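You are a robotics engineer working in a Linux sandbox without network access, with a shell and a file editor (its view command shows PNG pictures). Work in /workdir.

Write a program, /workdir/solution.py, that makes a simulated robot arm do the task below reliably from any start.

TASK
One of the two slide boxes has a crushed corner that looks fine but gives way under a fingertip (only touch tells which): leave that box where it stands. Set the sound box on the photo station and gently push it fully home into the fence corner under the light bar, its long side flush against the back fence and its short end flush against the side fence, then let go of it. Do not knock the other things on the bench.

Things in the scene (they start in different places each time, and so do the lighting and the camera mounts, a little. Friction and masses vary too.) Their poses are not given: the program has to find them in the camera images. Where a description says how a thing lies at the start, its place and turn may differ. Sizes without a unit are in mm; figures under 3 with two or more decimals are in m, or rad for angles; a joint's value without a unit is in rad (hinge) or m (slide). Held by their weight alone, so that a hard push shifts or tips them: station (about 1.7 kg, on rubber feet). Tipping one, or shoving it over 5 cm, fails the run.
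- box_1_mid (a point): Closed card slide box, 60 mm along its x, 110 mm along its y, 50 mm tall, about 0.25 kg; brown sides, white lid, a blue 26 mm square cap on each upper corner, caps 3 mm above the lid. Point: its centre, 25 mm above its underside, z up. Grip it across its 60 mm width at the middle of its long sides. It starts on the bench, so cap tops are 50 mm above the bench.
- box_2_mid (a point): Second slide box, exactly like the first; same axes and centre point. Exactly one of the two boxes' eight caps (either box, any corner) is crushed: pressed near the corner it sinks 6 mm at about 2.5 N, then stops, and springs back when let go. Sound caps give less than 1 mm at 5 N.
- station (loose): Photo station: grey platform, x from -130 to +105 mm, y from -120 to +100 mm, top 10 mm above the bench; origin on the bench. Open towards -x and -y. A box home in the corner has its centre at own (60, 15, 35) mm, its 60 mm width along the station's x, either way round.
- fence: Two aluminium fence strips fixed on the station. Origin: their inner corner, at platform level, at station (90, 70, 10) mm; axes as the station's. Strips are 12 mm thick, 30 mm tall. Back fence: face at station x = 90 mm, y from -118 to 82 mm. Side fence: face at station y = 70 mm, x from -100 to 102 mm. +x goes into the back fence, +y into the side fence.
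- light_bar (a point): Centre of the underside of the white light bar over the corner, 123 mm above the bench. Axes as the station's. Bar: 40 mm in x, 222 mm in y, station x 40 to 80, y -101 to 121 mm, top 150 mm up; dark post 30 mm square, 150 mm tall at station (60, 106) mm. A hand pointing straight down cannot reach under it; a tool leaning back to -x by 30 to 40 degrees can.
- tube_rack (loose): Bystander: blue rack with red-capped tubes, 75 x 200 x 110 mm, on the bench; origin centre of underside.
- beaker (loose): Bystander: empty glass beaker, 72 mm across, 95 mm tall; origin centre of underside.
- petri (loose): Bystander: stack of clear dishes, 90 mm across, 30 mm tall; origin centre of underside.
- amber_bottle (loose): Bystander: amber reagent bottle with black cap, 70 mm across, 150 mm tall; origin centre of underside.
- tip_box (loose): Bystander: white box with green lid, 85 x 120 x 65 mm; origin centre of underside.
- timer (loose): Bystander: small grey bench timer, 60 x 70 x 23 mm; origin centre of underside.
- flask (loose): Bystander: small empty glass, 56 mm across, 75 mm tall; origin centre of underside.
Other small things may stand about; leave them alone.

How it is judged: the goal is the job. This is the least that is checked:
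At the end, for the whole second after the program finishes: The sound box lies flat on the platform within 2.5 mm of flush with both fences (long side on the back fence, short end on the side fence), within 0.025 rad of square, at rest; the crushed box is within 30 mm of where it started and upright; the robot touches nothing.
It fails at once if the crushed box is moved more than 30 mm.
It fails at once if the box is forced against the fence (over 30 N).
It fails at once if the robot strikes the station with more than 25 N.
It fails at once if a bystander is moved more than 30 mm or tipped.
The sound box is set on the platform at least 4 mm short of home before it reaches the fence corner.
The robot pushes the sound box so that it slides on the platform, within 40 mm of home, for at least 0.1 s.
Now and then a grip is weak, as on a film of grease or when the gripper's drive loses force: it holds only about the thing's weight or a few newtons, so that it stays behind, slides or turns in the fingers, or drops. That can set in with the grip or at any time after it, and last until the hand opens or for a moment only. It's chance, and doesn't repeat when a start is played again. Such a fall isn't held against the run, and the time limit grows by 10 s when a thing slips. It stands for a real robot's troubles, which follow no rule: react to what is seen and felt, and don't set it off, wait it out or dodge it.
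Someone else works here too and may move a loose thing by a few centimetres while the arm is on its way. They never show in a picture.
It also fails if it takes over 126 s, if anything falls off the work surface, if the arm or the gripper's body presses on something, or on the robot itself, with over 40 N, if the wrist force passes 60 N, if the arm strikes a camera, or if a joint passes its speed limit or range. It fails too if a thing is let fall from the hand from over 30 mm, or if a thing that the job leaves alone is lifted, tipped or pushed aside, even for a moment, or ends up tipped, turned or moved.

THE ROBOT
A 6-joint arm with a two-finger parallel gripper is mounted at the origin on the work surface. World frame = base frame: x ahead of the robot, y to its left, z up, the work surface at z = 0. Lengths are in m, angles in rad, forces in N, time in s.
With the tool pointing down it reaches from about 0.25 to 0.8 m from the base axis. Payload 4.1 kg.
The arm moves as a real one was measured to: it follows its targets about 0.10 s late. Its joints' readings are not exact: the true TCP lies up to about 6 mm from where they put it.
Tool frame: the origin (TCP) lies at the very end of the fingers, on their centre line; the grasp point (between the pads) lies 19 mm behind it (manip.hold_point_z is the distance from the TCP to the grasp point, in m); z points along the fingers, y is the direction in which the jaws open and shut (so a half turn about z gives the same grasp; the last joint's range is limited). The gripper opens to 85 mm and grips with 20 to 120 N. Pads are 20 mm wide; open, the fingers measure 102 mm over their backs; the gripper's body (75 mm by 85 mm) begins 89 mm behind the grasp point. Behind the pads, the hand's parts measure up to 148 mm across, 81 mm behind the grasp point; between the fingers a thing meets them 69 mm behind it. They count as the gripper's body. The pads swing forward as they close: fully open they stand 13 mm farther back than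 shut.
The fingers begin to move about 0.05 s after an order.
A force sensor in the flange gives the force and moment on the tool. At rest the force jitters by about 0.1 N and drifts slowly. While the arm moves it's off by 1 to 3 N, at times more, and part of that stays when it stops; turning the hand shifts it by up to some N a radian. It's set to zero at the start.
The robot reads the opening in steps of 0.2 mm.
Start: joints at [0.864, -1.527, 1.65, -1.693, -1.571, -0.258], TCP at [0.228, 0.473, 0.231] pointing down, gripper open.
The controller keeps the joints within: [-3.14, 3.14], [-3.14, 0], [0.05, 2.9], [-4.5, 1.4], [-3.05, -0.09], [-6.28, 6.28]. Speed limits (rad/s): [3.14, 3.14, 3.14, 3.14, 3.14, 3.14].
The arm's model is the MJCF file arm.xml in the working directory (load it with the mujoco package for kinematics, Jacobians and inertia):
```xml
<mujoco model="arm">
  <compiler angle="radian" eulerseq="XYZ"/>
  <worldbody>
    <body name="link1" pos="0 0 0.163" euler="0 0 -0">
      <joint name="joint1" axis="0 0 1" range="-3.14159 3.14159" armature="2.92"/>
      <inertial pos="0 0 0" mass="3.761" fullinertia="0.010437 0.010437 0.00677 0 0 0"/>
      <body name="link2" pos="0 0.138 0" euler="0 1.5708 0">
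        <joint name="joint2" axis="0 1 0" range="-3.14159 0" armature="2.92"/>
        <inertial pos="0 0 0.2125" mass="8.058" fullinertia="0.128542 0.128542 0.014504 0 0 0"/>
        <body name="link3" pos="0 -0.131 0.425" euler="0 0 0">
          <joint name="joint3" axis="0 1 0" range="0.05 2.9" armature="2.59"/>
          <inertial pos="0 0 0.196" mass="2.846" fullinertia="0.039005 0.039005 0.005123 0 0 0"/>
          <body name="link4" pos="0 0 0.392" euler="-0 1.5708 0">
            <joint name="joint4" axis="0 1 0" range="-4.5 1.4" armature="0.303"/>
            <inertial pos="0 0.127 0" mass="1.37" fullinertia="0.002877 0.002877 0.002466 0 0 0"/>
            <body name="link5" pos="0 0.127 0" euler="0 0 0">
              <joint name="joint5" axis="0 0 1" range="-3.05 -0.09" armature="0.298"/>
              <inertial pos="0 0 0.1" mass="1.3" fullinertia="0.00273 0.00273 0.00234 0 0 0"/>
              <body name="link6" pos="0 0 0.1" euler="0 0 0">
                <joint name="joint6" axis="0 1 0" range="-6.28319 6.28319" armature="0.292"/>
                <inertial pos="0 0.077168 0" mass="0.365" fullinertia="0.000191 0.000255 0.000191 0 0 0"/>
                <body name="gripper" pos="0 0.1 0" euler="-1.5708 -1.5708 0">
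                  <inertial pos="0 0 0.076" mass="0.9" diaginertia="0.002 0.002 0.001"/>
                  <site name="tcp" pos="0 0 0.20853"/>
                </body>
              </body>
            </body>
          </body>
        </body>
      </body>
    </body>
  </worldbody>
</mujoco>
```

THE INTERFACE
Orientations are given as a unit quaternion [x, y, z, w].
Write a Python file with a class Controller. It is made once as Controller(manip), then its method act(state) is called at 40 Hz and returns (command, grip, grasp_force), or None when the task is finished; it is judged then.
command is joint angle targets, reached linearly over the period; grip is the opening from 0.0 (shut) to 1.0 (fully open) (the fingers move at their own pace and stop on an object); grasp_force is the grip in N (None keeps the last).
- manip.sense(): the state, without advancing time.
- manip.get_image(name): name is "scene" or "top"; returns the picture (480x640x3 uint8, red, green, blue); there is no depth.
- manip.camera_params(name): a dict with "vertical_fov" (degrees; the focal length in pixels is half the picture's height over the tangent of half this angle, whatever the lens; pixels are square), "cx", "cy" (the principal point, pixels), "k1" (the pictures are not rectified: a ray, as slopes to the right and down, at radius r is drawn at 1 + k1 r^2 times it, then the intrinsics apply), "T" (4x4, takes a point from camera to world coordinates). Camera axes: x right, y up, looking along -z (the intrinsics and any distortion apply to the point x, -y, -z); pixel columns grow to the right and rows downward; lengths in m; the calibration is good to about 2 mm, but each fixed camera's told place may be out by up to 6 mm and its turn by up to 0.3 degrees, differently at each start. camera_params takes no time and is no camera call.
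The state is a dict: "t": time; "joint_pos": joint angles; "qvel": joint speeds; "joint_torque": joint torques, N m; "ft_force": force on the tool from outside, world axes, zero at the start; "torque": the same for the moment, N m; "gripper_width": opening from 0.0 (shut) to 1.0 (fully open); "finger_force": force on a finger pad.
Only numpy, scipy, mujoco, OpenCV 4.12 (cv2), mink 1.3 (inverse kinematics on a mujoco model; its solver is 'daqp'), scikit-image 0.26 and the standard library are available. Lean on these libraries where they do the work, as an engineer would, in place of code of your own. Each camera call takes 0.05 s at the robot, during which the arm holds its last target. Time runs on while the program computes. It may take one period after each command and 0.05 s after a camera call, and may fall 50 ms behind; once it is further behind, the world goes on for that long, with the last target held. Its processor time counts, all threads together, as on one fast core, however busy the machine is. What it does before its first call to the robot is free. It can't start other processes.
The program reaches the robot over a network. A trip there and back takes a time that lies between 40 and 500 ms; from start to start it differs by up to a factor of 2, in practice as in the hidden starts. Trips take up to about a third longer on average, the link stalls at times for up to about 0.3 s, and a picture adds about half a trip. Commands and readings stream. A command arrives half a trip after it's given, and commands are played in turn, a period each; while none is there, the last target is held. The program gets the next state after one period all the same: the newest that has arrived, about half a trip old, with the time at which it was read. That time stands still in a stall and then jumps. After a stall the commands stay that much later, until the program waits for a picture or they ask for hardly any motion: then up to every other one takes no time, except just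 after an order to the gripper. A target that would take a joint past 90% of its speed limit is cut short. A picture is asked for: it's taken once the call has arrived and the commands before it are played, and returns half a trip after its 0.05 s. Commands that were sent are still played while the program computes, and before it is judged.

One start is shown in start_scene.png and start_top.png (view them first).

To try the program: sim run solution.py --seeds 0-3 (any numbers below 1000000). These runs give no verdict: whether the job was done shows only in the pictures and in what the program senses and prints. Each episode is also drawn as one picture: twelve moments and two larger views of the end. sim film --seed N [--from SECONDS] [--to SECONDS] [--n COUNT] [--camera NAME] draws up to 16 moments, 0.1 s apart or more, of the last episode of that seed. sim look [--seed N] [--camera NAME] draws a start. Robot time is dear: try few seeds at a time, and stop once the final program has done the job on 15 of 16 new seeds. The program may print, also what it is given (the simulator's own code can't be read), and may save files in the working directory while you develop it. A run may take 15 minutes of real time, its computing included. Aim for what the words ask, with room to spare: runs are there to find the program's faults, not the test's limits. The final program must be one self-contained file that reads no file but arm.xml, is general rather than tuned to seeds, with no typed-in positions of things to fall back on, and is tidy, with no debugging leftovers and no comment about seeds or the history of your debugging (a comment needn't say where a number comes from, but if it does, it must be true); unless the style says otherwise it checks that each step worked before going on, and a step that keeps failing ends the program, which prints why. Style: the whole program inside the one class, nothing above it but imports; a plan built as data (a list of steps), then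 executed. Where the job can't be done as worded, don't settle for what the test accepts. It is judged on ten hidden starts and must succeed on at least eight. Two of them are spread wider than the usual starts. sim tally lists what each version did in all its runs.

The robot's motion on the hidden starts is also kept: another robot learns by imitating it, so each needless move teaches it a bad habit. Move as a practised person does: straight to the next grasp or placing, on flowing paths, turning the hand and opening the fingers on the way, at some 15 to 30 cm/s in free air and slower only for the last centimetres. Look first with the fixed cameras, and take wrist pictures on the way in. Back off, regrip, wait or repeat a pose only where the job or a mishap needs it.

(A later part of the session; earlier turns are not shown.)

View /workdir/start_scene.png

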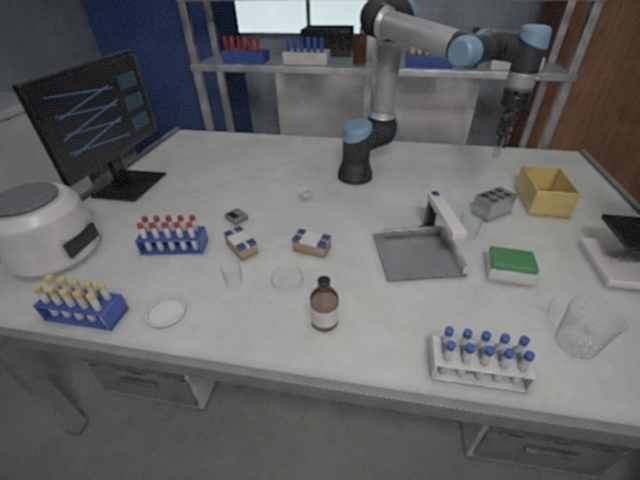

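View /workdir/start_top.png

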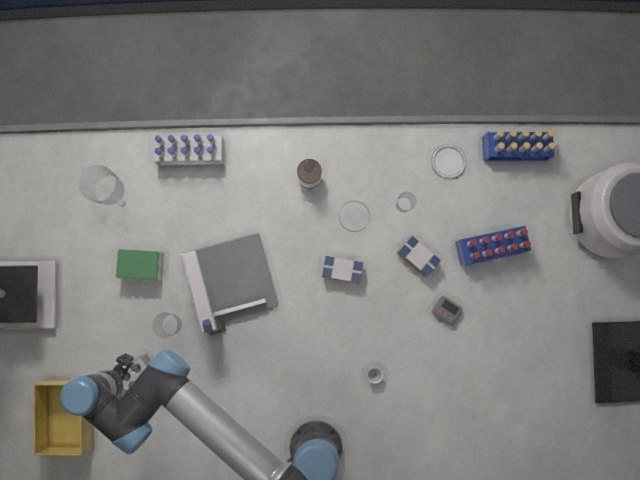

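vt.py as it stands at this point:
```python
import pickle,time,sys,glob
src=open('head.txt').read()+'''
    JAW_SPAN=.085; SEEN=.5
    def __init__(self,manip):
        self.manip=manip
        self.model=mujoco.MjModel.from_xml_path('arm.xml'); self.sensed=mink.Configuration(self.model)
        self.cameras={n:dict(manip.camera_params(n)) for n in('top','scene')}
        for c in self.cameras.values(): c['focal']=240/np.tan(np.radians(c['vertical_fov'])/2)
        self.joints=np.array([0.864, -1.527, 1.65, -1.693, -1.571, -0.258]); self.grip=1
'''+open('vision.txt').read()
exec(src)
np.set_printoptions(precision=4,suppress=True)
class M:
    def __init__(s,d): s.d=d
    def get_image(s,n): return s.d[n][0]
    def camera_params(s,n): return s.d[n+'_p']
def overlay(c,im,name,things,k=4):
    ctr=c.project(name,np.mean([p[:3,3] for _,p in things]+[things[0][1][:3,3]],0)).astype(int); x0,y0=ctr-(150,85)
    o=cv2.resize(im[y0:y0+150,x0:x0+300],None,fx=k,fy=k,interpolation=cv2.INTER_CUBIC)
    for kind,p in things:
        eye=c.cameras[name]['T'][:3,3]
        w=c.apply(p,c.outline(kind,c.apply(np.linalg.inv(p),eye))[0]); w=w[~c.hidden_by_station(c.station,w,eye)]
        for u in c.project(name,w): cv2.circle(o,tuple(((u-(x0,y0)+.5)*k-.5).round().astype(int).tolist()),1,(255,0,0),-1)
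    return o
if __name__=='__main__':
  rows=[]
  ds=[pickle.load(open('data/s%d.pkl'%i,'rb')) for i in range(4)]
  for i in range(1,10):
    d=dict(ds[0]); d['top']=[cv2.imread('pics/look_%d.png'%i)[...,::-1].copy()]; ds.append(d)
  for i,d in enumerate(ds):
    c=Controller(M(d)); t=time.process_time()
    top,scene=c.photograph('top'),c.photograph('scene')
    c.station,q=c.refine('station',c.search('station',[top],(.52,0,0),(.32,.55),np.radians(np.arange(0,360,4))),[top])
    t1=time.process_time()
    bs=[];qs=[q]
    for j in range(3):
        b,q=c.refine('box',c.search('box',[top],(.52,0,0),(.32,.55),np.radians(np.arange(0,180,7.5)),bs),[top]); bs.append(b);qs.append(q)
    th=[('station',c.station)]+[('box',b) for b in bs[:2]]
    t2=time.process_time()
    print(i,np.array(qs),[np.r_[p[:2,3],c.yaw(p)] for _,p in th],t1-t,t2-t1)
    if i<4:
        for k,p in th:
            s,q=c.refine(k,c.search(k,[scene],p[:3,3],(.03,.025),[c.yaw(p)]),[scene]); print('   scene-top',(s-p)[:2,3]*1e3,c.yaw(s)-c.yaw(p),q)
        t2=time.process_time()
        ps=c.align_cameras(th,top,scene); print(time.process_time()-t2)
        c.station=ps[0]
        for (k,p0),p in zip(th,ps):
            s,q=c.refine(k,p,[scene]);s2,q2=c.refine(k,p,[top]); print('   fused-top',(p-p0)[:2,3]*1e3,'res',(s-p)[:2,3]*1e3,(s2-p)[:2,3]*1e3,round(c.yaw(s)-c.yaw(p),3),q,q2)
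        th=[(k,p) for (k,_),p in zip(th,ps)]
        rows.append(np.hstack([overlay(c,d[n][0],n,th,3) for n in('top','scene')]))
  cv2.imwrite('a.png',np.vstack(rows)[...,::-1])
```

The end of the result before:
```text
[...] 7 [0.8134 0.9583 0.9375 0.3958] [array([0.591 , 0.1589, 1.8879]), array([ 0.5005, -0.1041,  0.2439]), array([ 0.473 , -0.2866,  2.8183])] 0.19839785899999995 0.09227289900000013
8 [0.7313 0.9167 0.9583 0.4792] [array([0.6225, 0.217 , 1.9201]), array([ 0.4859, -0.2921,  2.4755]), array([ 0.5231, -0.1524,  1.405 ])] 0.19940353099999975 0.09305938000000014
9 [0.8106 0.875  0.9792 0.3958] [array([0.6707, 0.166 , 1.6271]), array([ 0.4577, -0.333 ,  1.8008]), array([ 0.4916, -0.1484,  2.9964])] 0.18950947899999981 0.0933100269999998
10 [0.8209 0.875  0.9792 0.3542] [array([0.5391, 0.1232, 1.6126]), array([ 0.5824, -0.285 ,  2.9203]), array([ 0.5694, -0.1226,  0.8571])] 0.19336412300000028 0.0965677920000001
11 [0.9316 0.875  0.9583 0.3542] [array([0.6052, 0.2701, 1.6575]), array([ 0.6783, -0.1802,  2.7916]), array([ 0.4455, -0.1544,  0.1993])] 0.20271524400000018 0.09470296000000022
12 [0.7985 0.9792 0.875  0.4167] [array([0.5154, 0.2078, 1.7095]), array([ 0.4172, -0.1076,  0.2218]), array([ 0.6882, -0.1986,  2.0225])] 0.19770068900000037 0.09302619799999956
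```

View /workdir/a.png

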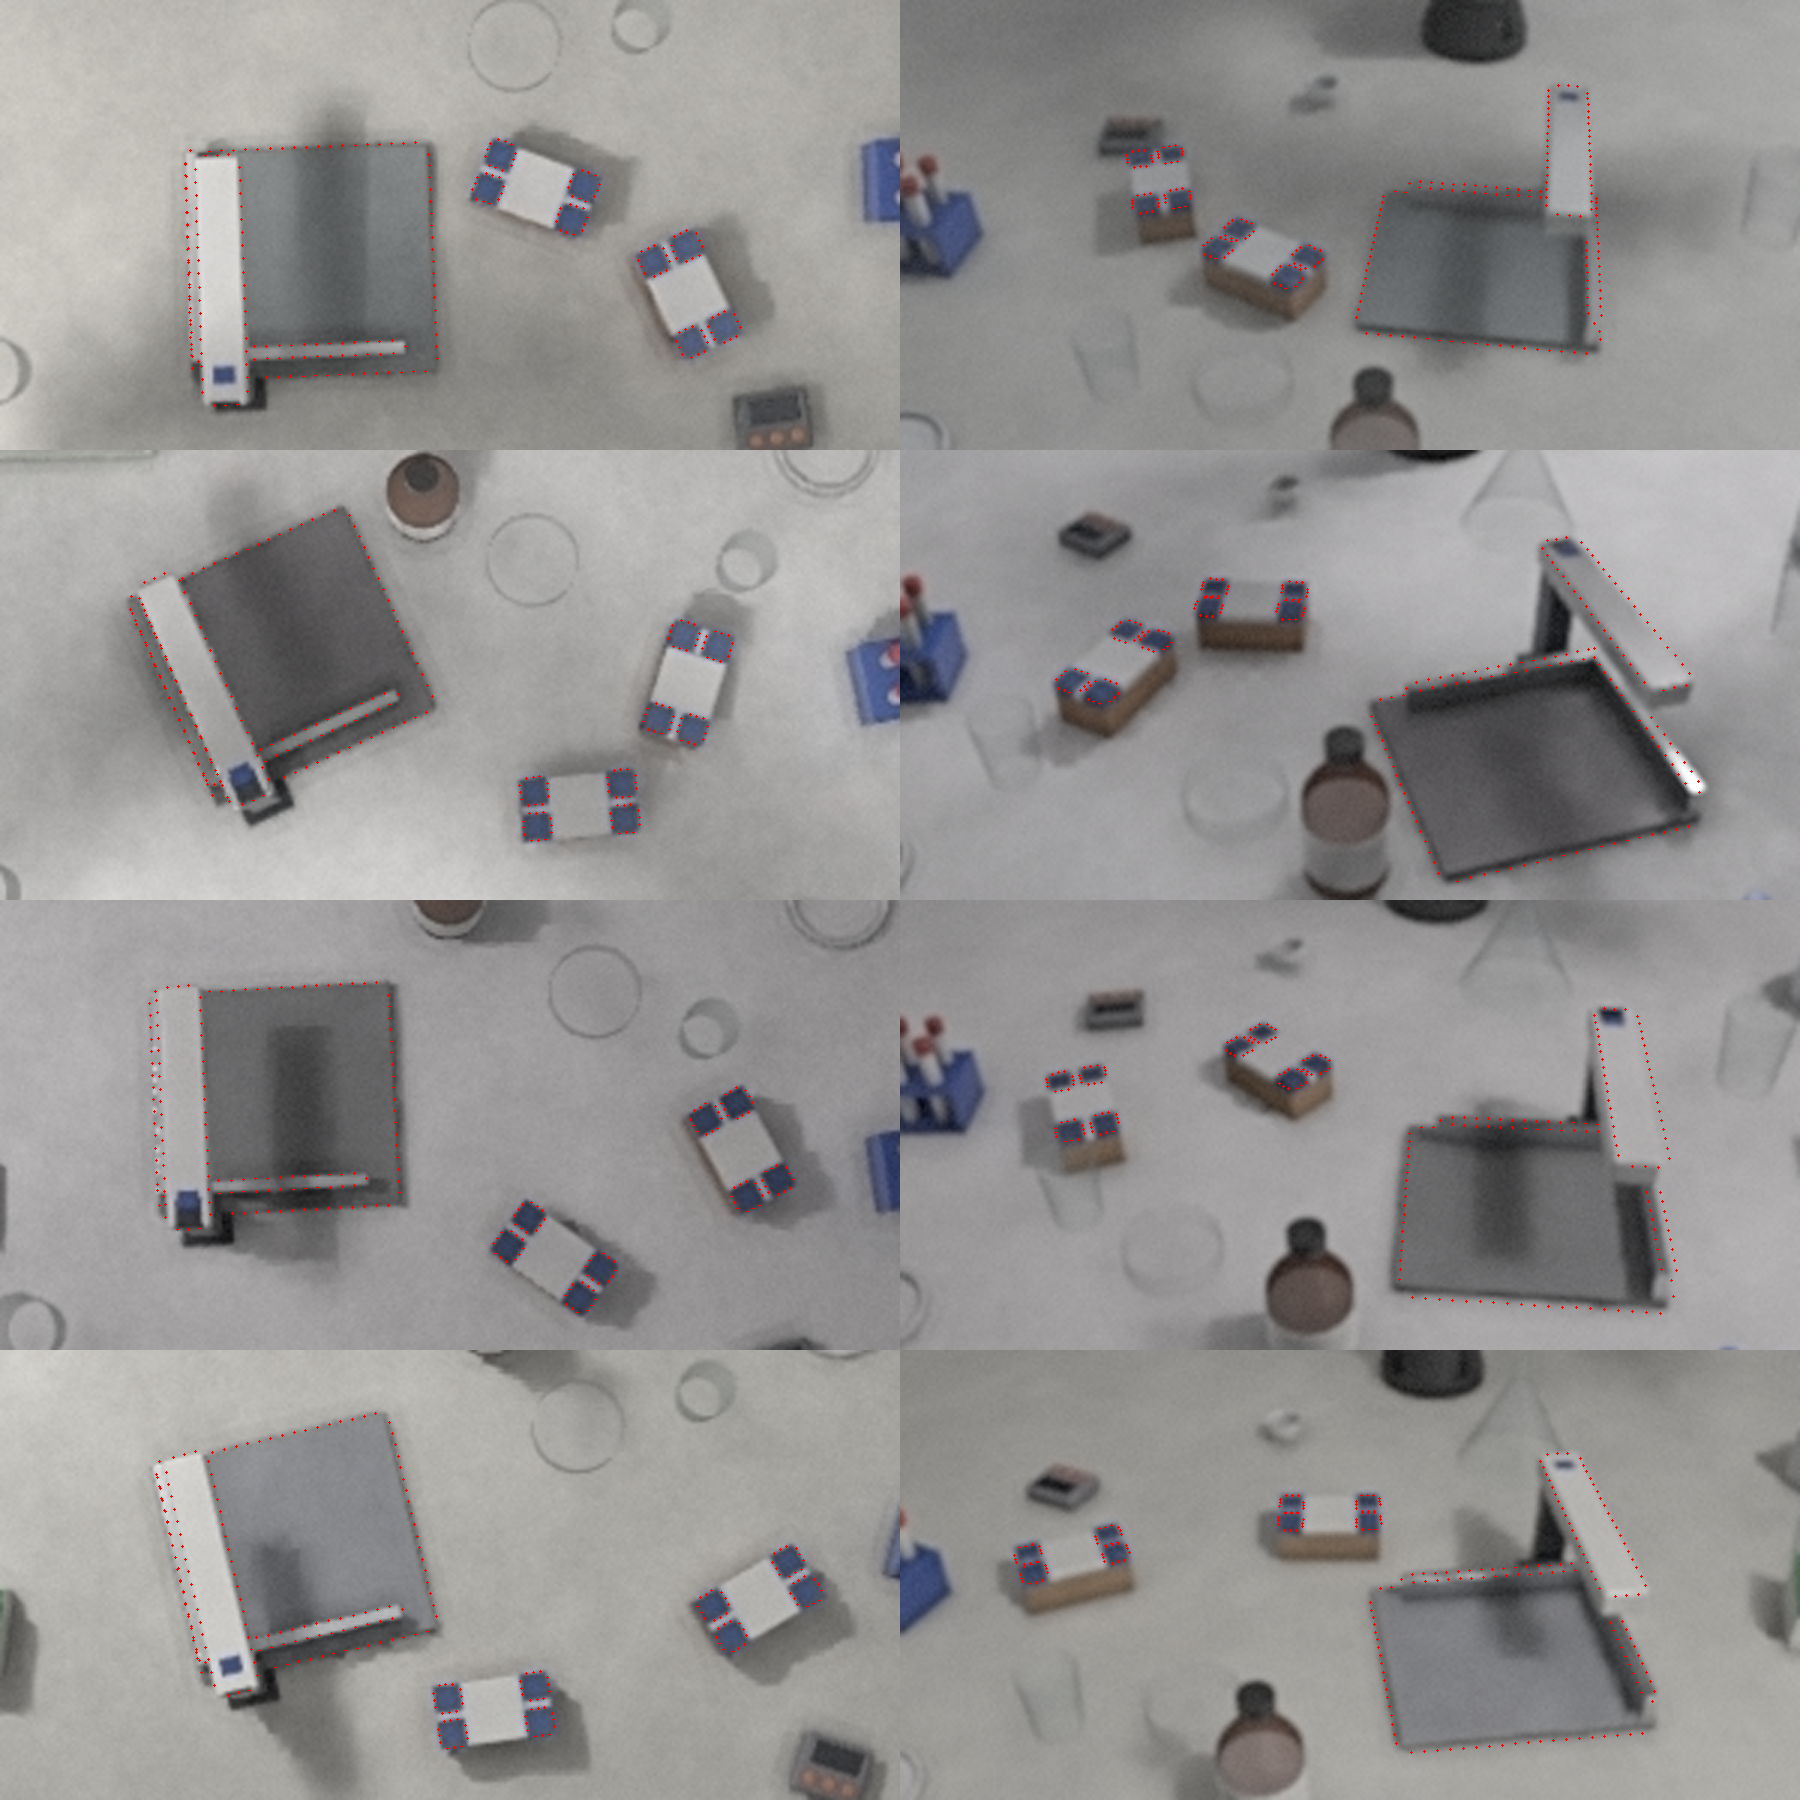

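```bash
cd /workdir; sed -i 's/if share > self.SEEN:/if share > self.SEEN[kind]:/' vision.txt
cat > motion.txt <<'E'

    # -------------------------------------------------------------------- motion

    @staticmethod
    def tool_frame(hand):
        pose = np.eye(4)
        pose[:3, :3] = Rotation.from_euler("ZY", [hand[3], np.pi - hand[4]]).as_matrix()
        pose[:3, 3] = hand[:3]
        return pose

    def command(self, hand=None):
        """The command that takes the hand to a pose (or holds it) for one period."""
        if hand is not None:
            self.hand = np.array(hand)
            self.ik_task.set_target(mink.SE3.from_matrix(self.tool_frame(hand)))
            for _ in range(2):
                step = mink.solve_ik(self.target, [self.ik_task], 1.0, "daqp", damping=1e-5)
                self.target.integrate_inplace(step, 1.0)
        return self.target.q.copy(), self.grip, self.grip_force

    def trajectory(self, legs, end_speed=0.0):
        """Hand poses, one a period, along legs of (pose, speed, radius of the corner after it)."""
        metric = np.array([1, 1, 1, 0.14, 0.35])
        corners = np.array([self.hand] + [leg[0] for leg in legs]) * metric
        lengths = np.linalg.norm(np.diff(corners, axis=0), axis=1) + 1e-9
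        u = np.linspace(0, 1, 41)[1:, None]
        path, limits = [corners[:1]], [0.0]
        for i, (_, speed, radius) in enumerate(legs):
            start, corner = path[-1][-1], corners[i + 1]
            rounded = radius > 0 and i + 1 < len(legs)
            enter = corner + (corners[i] - corner) * min(radius / lengths[i], 0.49) * rounded
            path.append(start + u * (enter - start))
            limits += [speed] * len(u)
            if rounded:
                leave = corner + (corners[i + 2] - corner) * min(radius / lengths[i + 1], 0.49)
                path.append((1 - u) ** 2 * enter + 2 * u * (1 - u) * corner + u ** 2 * leave)
                limits += [max(speed, legs[i + 1][1])] * len(u)
        path, speeds = np.vstack(path), np.array(limits)
        chords = np.diff(path, axis=0)
        spans = np.linalg.norm(chords, axis=1) + 1e-12
        bends = np.linalg.norm(np.diff(chords / spans[:, None], axis=0), axis=1) + 1e-9
        speeds[1:-1] = np.minimum(speeds[1:-1], np.sqrt(self.ACCELERATION * spans[1:] / bends))
        speeds[-1] = end_speed
        gain = 2 * self.ACCELERATION * np.r_[0, np.cumsum(spans)]
        squared = np.minimum.accumulate(speeds ** 2 - gain) + gain
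        squared = np.minimum.accumulate((squared + gain)[::-1])[::-1] - gain
        speeds = np.sqrt(np.maximum(squared, 1e-12))
        times = np.r_[0, np.cumsum(2 * spans / (speeds[1:] + speeds[:-1]))]
        ticks = np.linspace(0, times[-1], int(times[-1] / self.DT) + 2)[1:]
        return np.column_stack([np.interp(ticks, times, axis) for axis in (path / metric).T])

    def pause(self, seconds):
        for _ in range(round(seconds / self.DT)):
            yield self.command()
E
cat > exp1.txt <<'E'
    JAW_SPAN=.085; SEEN={'box':.55,'station':.35}; ACCELERATION=.7
    def __init__(self,manip):
        self.manip=manip
        self.model=mujoco.MjModel.from_xml_path('arm.xml'); self.sensed=mink.Configuration(self.model); self.target=mink.Configuration(self.model)
        self.ik_task=mink.FrameTask('tcp','site',1.,.3)
        self.cameras={n:dict(manip.camera_params(n)) for n in('top','scene')}
        for c in self.cameras.values(): c['focal']=240/np.tan(np.radians(c['vertical_fov'])/2)
        self.grip=1.; self.grip_force=30; self.g=self.run(); self.log=[]; self.pics=[]; self.tag=''
    def act(self,st):
        self.state=st; self.joints=st['joint_pos']
        c=next(self.g,None)
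        self.log.append((self.tag,st,self.hand.copy(),self.tcp(self.joints)[:3,3].copy()))
        if c is None:
            import pickle
            pickle.dump((self.log,self.pics,self.cameras,self.station,self.boxes),open('data/e_%d.pkl'%int(self.manip.camera_params('top')['T'][0][3]*1e7),'wb'))
        return c
    def snap(self):
        im=self.manip.get_image('scene'); self.pics.append((self.tag,im,self.manip.sense(),self.hand.copy()))
    def run(self):
        c=self
        self.target.update(self.joints); T=self.tcp(self.joints)
        self.hand=np.r_[T[:3,3],np.arctan2(-T[0,1],T[1,1]),0]; print(self.hand)
        top,scene=c.photograph('top'),c.photograph('scene')
        c.station,q=c.refine('station',c.search('station',[top],(.52,0,0),(.32,.55),np.radians(np.arange(0,360,4))),[top])
        bs=[]
        for j in range(2):
            b,q=c.refine('box',c.search('box',[top],(.52,0,0),(.32,.55),np.radians(np.arange(0,180,7.5)),bs),[top]); bs.append(b)
        c.station,*bs=c.align_cameras([('station',c.station)]+[('box',b) for b in bs],top,scene); self.boxes=bs
        print(self.manip.sense()['t'])
        b=max(bs,key=lambda b:b[1,3]); h=self.hand[3]-1+self.wrap(self.yaw(b)+np.pi/2-self.hand[3]+1,np.pi)
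        self.grip=0
        for i,(x,y) in enumerate([(1,1),(-1,1),(-1,-1),(1,-1)]):
            p=self.apply(b,(x*.022,y*.047,0))[:2]; self.tag='move'
            legs=[(np.r_[p,.21,h,0],.3,.08)] if i==0 else [(np.r_[self.hand[:2],.07,h,0],.2,.01),(np.r_[p,.07,h,0],.2,.01)]
            for q in self.trajectory(legs+[(np.r_[p,.058,h,0],.2,0)]): yield self.command(q)
            self.tag='p%d'%i
            yield from self.pause(.6)
            f0=self.state['ft_force'][2]
            while self.state['ft_force'][2]-f0<4 and self.hand[2]>.035: yield self.command(self.hand-[0,0,.003*.025,0,0])
            yield from self.pause(.6)
            self.snap()
        self.tag='up'
        for q in self.trajectory([(np.r_[p,.08,h,0],.2,.01),(np.r_[b[:2,3],.09,h,0],.2,0)]): yield self.command(q)
        self.snap(); self.grip=1; self.tag='open'
        yield from self.pause(1.4); self.snap()
E
cat head.txt exp1.txt vision.txt motion.txt > exp.py; sim run exp.py --seeds 0-2; ls data; python -c "import matplotlib"
```

```text
seed 0: ran (29.17 s, 0.29 s of it while the program computed)
  peaks (forces smoothed over 0.04 s; joint_speed as a share of its limit): {'wrist_N': 25.02, 'joint_speed': 0.25}
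  printed:
    [ 0.22778036  0.47297739  0.23113577 -2.01955298  0.        ]
    1.1917
seed 1: ran (27.96 s, 0.32 s of it while the program computed)
  peaks (forces smoothed over 0.04 s; joint_speed as a share of its limit): {'wrist_N': 20.91, 'joint_speed': 0.31}
  printed:
    [ 0.2277804   0.47300189  0.23114359 -2.01960098  0.        ]
    0.8583
seed 2: ran (30.78 s, 0.3 s of it while the program computed)
  peaks (forces smoothed over 0.04 s; joint_speed as a share of its limit): {'wrist_N': 31.98, 'joint_speed': 0.28}; upsets: ['box_1 was moved 19 mm at 9.6 s']
  printed:
    [ 0.22776663  0.47299681  0.23113652 -2.01957698  0.        ]
    1.225
seed 0 drawn, picture: /workdir/pics/film_7_0.png
seed 1 drawn, picture: /workdir/pics/film_7_1.png
seed 2 drawn, picture: /workdir/pics/film_7_2.png
3 run
e_3942651.pkl
e_4056945.pkl
e_4117711.pkl
s0.pkl
s1.pkl
s2.pkl
s3.pkl
Traceback (most recent call last):
  File "<string>", line 1, in <module>
    import matplotlib
ModuleNotFoundError: No module named 'matplotlib'
```

```bash
cd /workdir; cat > plot.py <<'E'
import cv2,numpy as np
def plot(series,title='',w=900,h=260):
    im=np.full((h,w,3),255,np.uint8)
    X=np.concatenate([s[0] for s in series]);Y=np.concatenate([s[1] for s in series])
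    x0,x1,y0,y1=X.min(),X.max()+1e-9,Y.min(),Y.max()+1e-9
    f=lambda x,y:np.c_[50+(x-x0)/(x1-x0)*(w-60),h-20-(y-y0)/(y1-y0)*(h-40)].astype(np.int32)
    def ticks(a,b,n):
        s=10**np.floor(np.log10((b-a)/n)); s*=min([k for k in(1,2,5,10) if (b-a)/(s*k)<=n]); return np.arange(np.ceil(a/s)*s,b,s)
    for y in ticks(y0,y1,10):
        p=f(np.array([x0,x1]),np.array([y,y])); cv2.polylines(im,[p],0,(220,)*3); cv2.putText(im,'%g'%round(y,4),(2,int(p[0,1])+4),0,.4,(0,0,0))
    for x in ticks(x0,x1,16):
        p=f(np.array([x,x]),np.array([y0,y1])); cv2.polylines(im,[p],0,(220,)*3); cv2.putText(im,'%g'%round(x,4),(int(p[0,0])-8,h-4),0,.4,(0,0,0))
    for s,c in zip(series,[(0,0,220),(0,160,0),(220,0,0),(0,0,0),(200,0,200),(0,180,220)]*4): cv2.polylines(im,[f(*s)],0,c,1,cv2.LINE_AA)
    cv2.putText(im,title,(60,14),0,.5,(0,0,0)); return im
E
cat > an1.py <<'E'
from plot import *; import pickle
from exp import Controller
from vt import M
rows=[];pr=[]
for i,f in enumerate(['4117711','3942651','4056945']):
    log,pics,cams,st,bs=pickle.load(open('data/e_%s.pkl'%f,'rb'))
    tag=np.array([l[0] for l in log]);t=np.array([l[1]['t'] for l in log]);F=np.array([l[1]['ft_force'] for l in log]);H=np.array([l[2] for l in log]);P=np.array([l[3] for l in log])
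    rows.append(np.hstack([plot([(t,F[:,k]) for k in range(3)]+[(t,np.minimum(P[:,2]*1e3-50,20)),(t,np.minimum(H[:,2]*1e3-50,20)),(t,np.array([l[1]['gripper_width']*10 for l in log]))],h=400),plot([(P[tag=='p%d'%k,2].clip(0,.06)*1e3,F[tag=='p%d'%k,2]) for k in range(4)],h=400)]))
    print(np.sort(np.diff(t))[-20:].round(2))
    c=Controller(M(pickle.load(open('data/s%d.pkl'%i,'rb')))); c.cameras=cams; r=[]
    for tg,im,s,h in pics:
        T=c.tcp(s['joint_pos']); u=c.project('scene',T[:3,3]); x0,y0=u.astype(int)-(30,70)
        o=cv2.resize(im[y0:y0+95,x0:x0+60],None,fx=5,fy=5,interpolation=cv2.INTER_CUBIC)
        for u in c.project('scene',c.apply(T,[(0,0,-z) for z in(0,.05,.1,.15)]+[(a*.01,b*.0085,0) for a in(-1,1) for b in(-1,1)])): cv2.circle(o,((u-(x0,y0)+.5)*5-.5).round().astype(int).tolist(),1,(255,0,0),-1)
        r.append(o[...,::-1])
    pr.append(np.hstack(r))
cv2.imwrite('a.png',np.vstack(rows));cv2.imwrite('b.png',np.vstack(pr))
E
python an1.py
```

View /workdir/a.png

View /workdir/b.png

View /workdir/pics/film_7_2.png

```text
[0.08 0.08 0.08 0.08 0.08 0.09 0.09 0.09 0.1  0.1  0.11 0.18 0.19 0.22
 0.47 0.57 0.58 0.62 0.72 1.22]
[0.07 0.07 0.07 0.07 0.07 0.07 0.08 0.08 0.08 0.08 0.08 0.08 0.09 0.09
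 0.38 0.42 0.43 0.45 0.47 0.88]
[0.1  0.1  0.11 0.12 0.12 0.12 0.12 0.12 0.12 0.13 0.13 0.15 0.16 0.18
 0.6  0.6  0.61 0.69 0.74 1.25]
```

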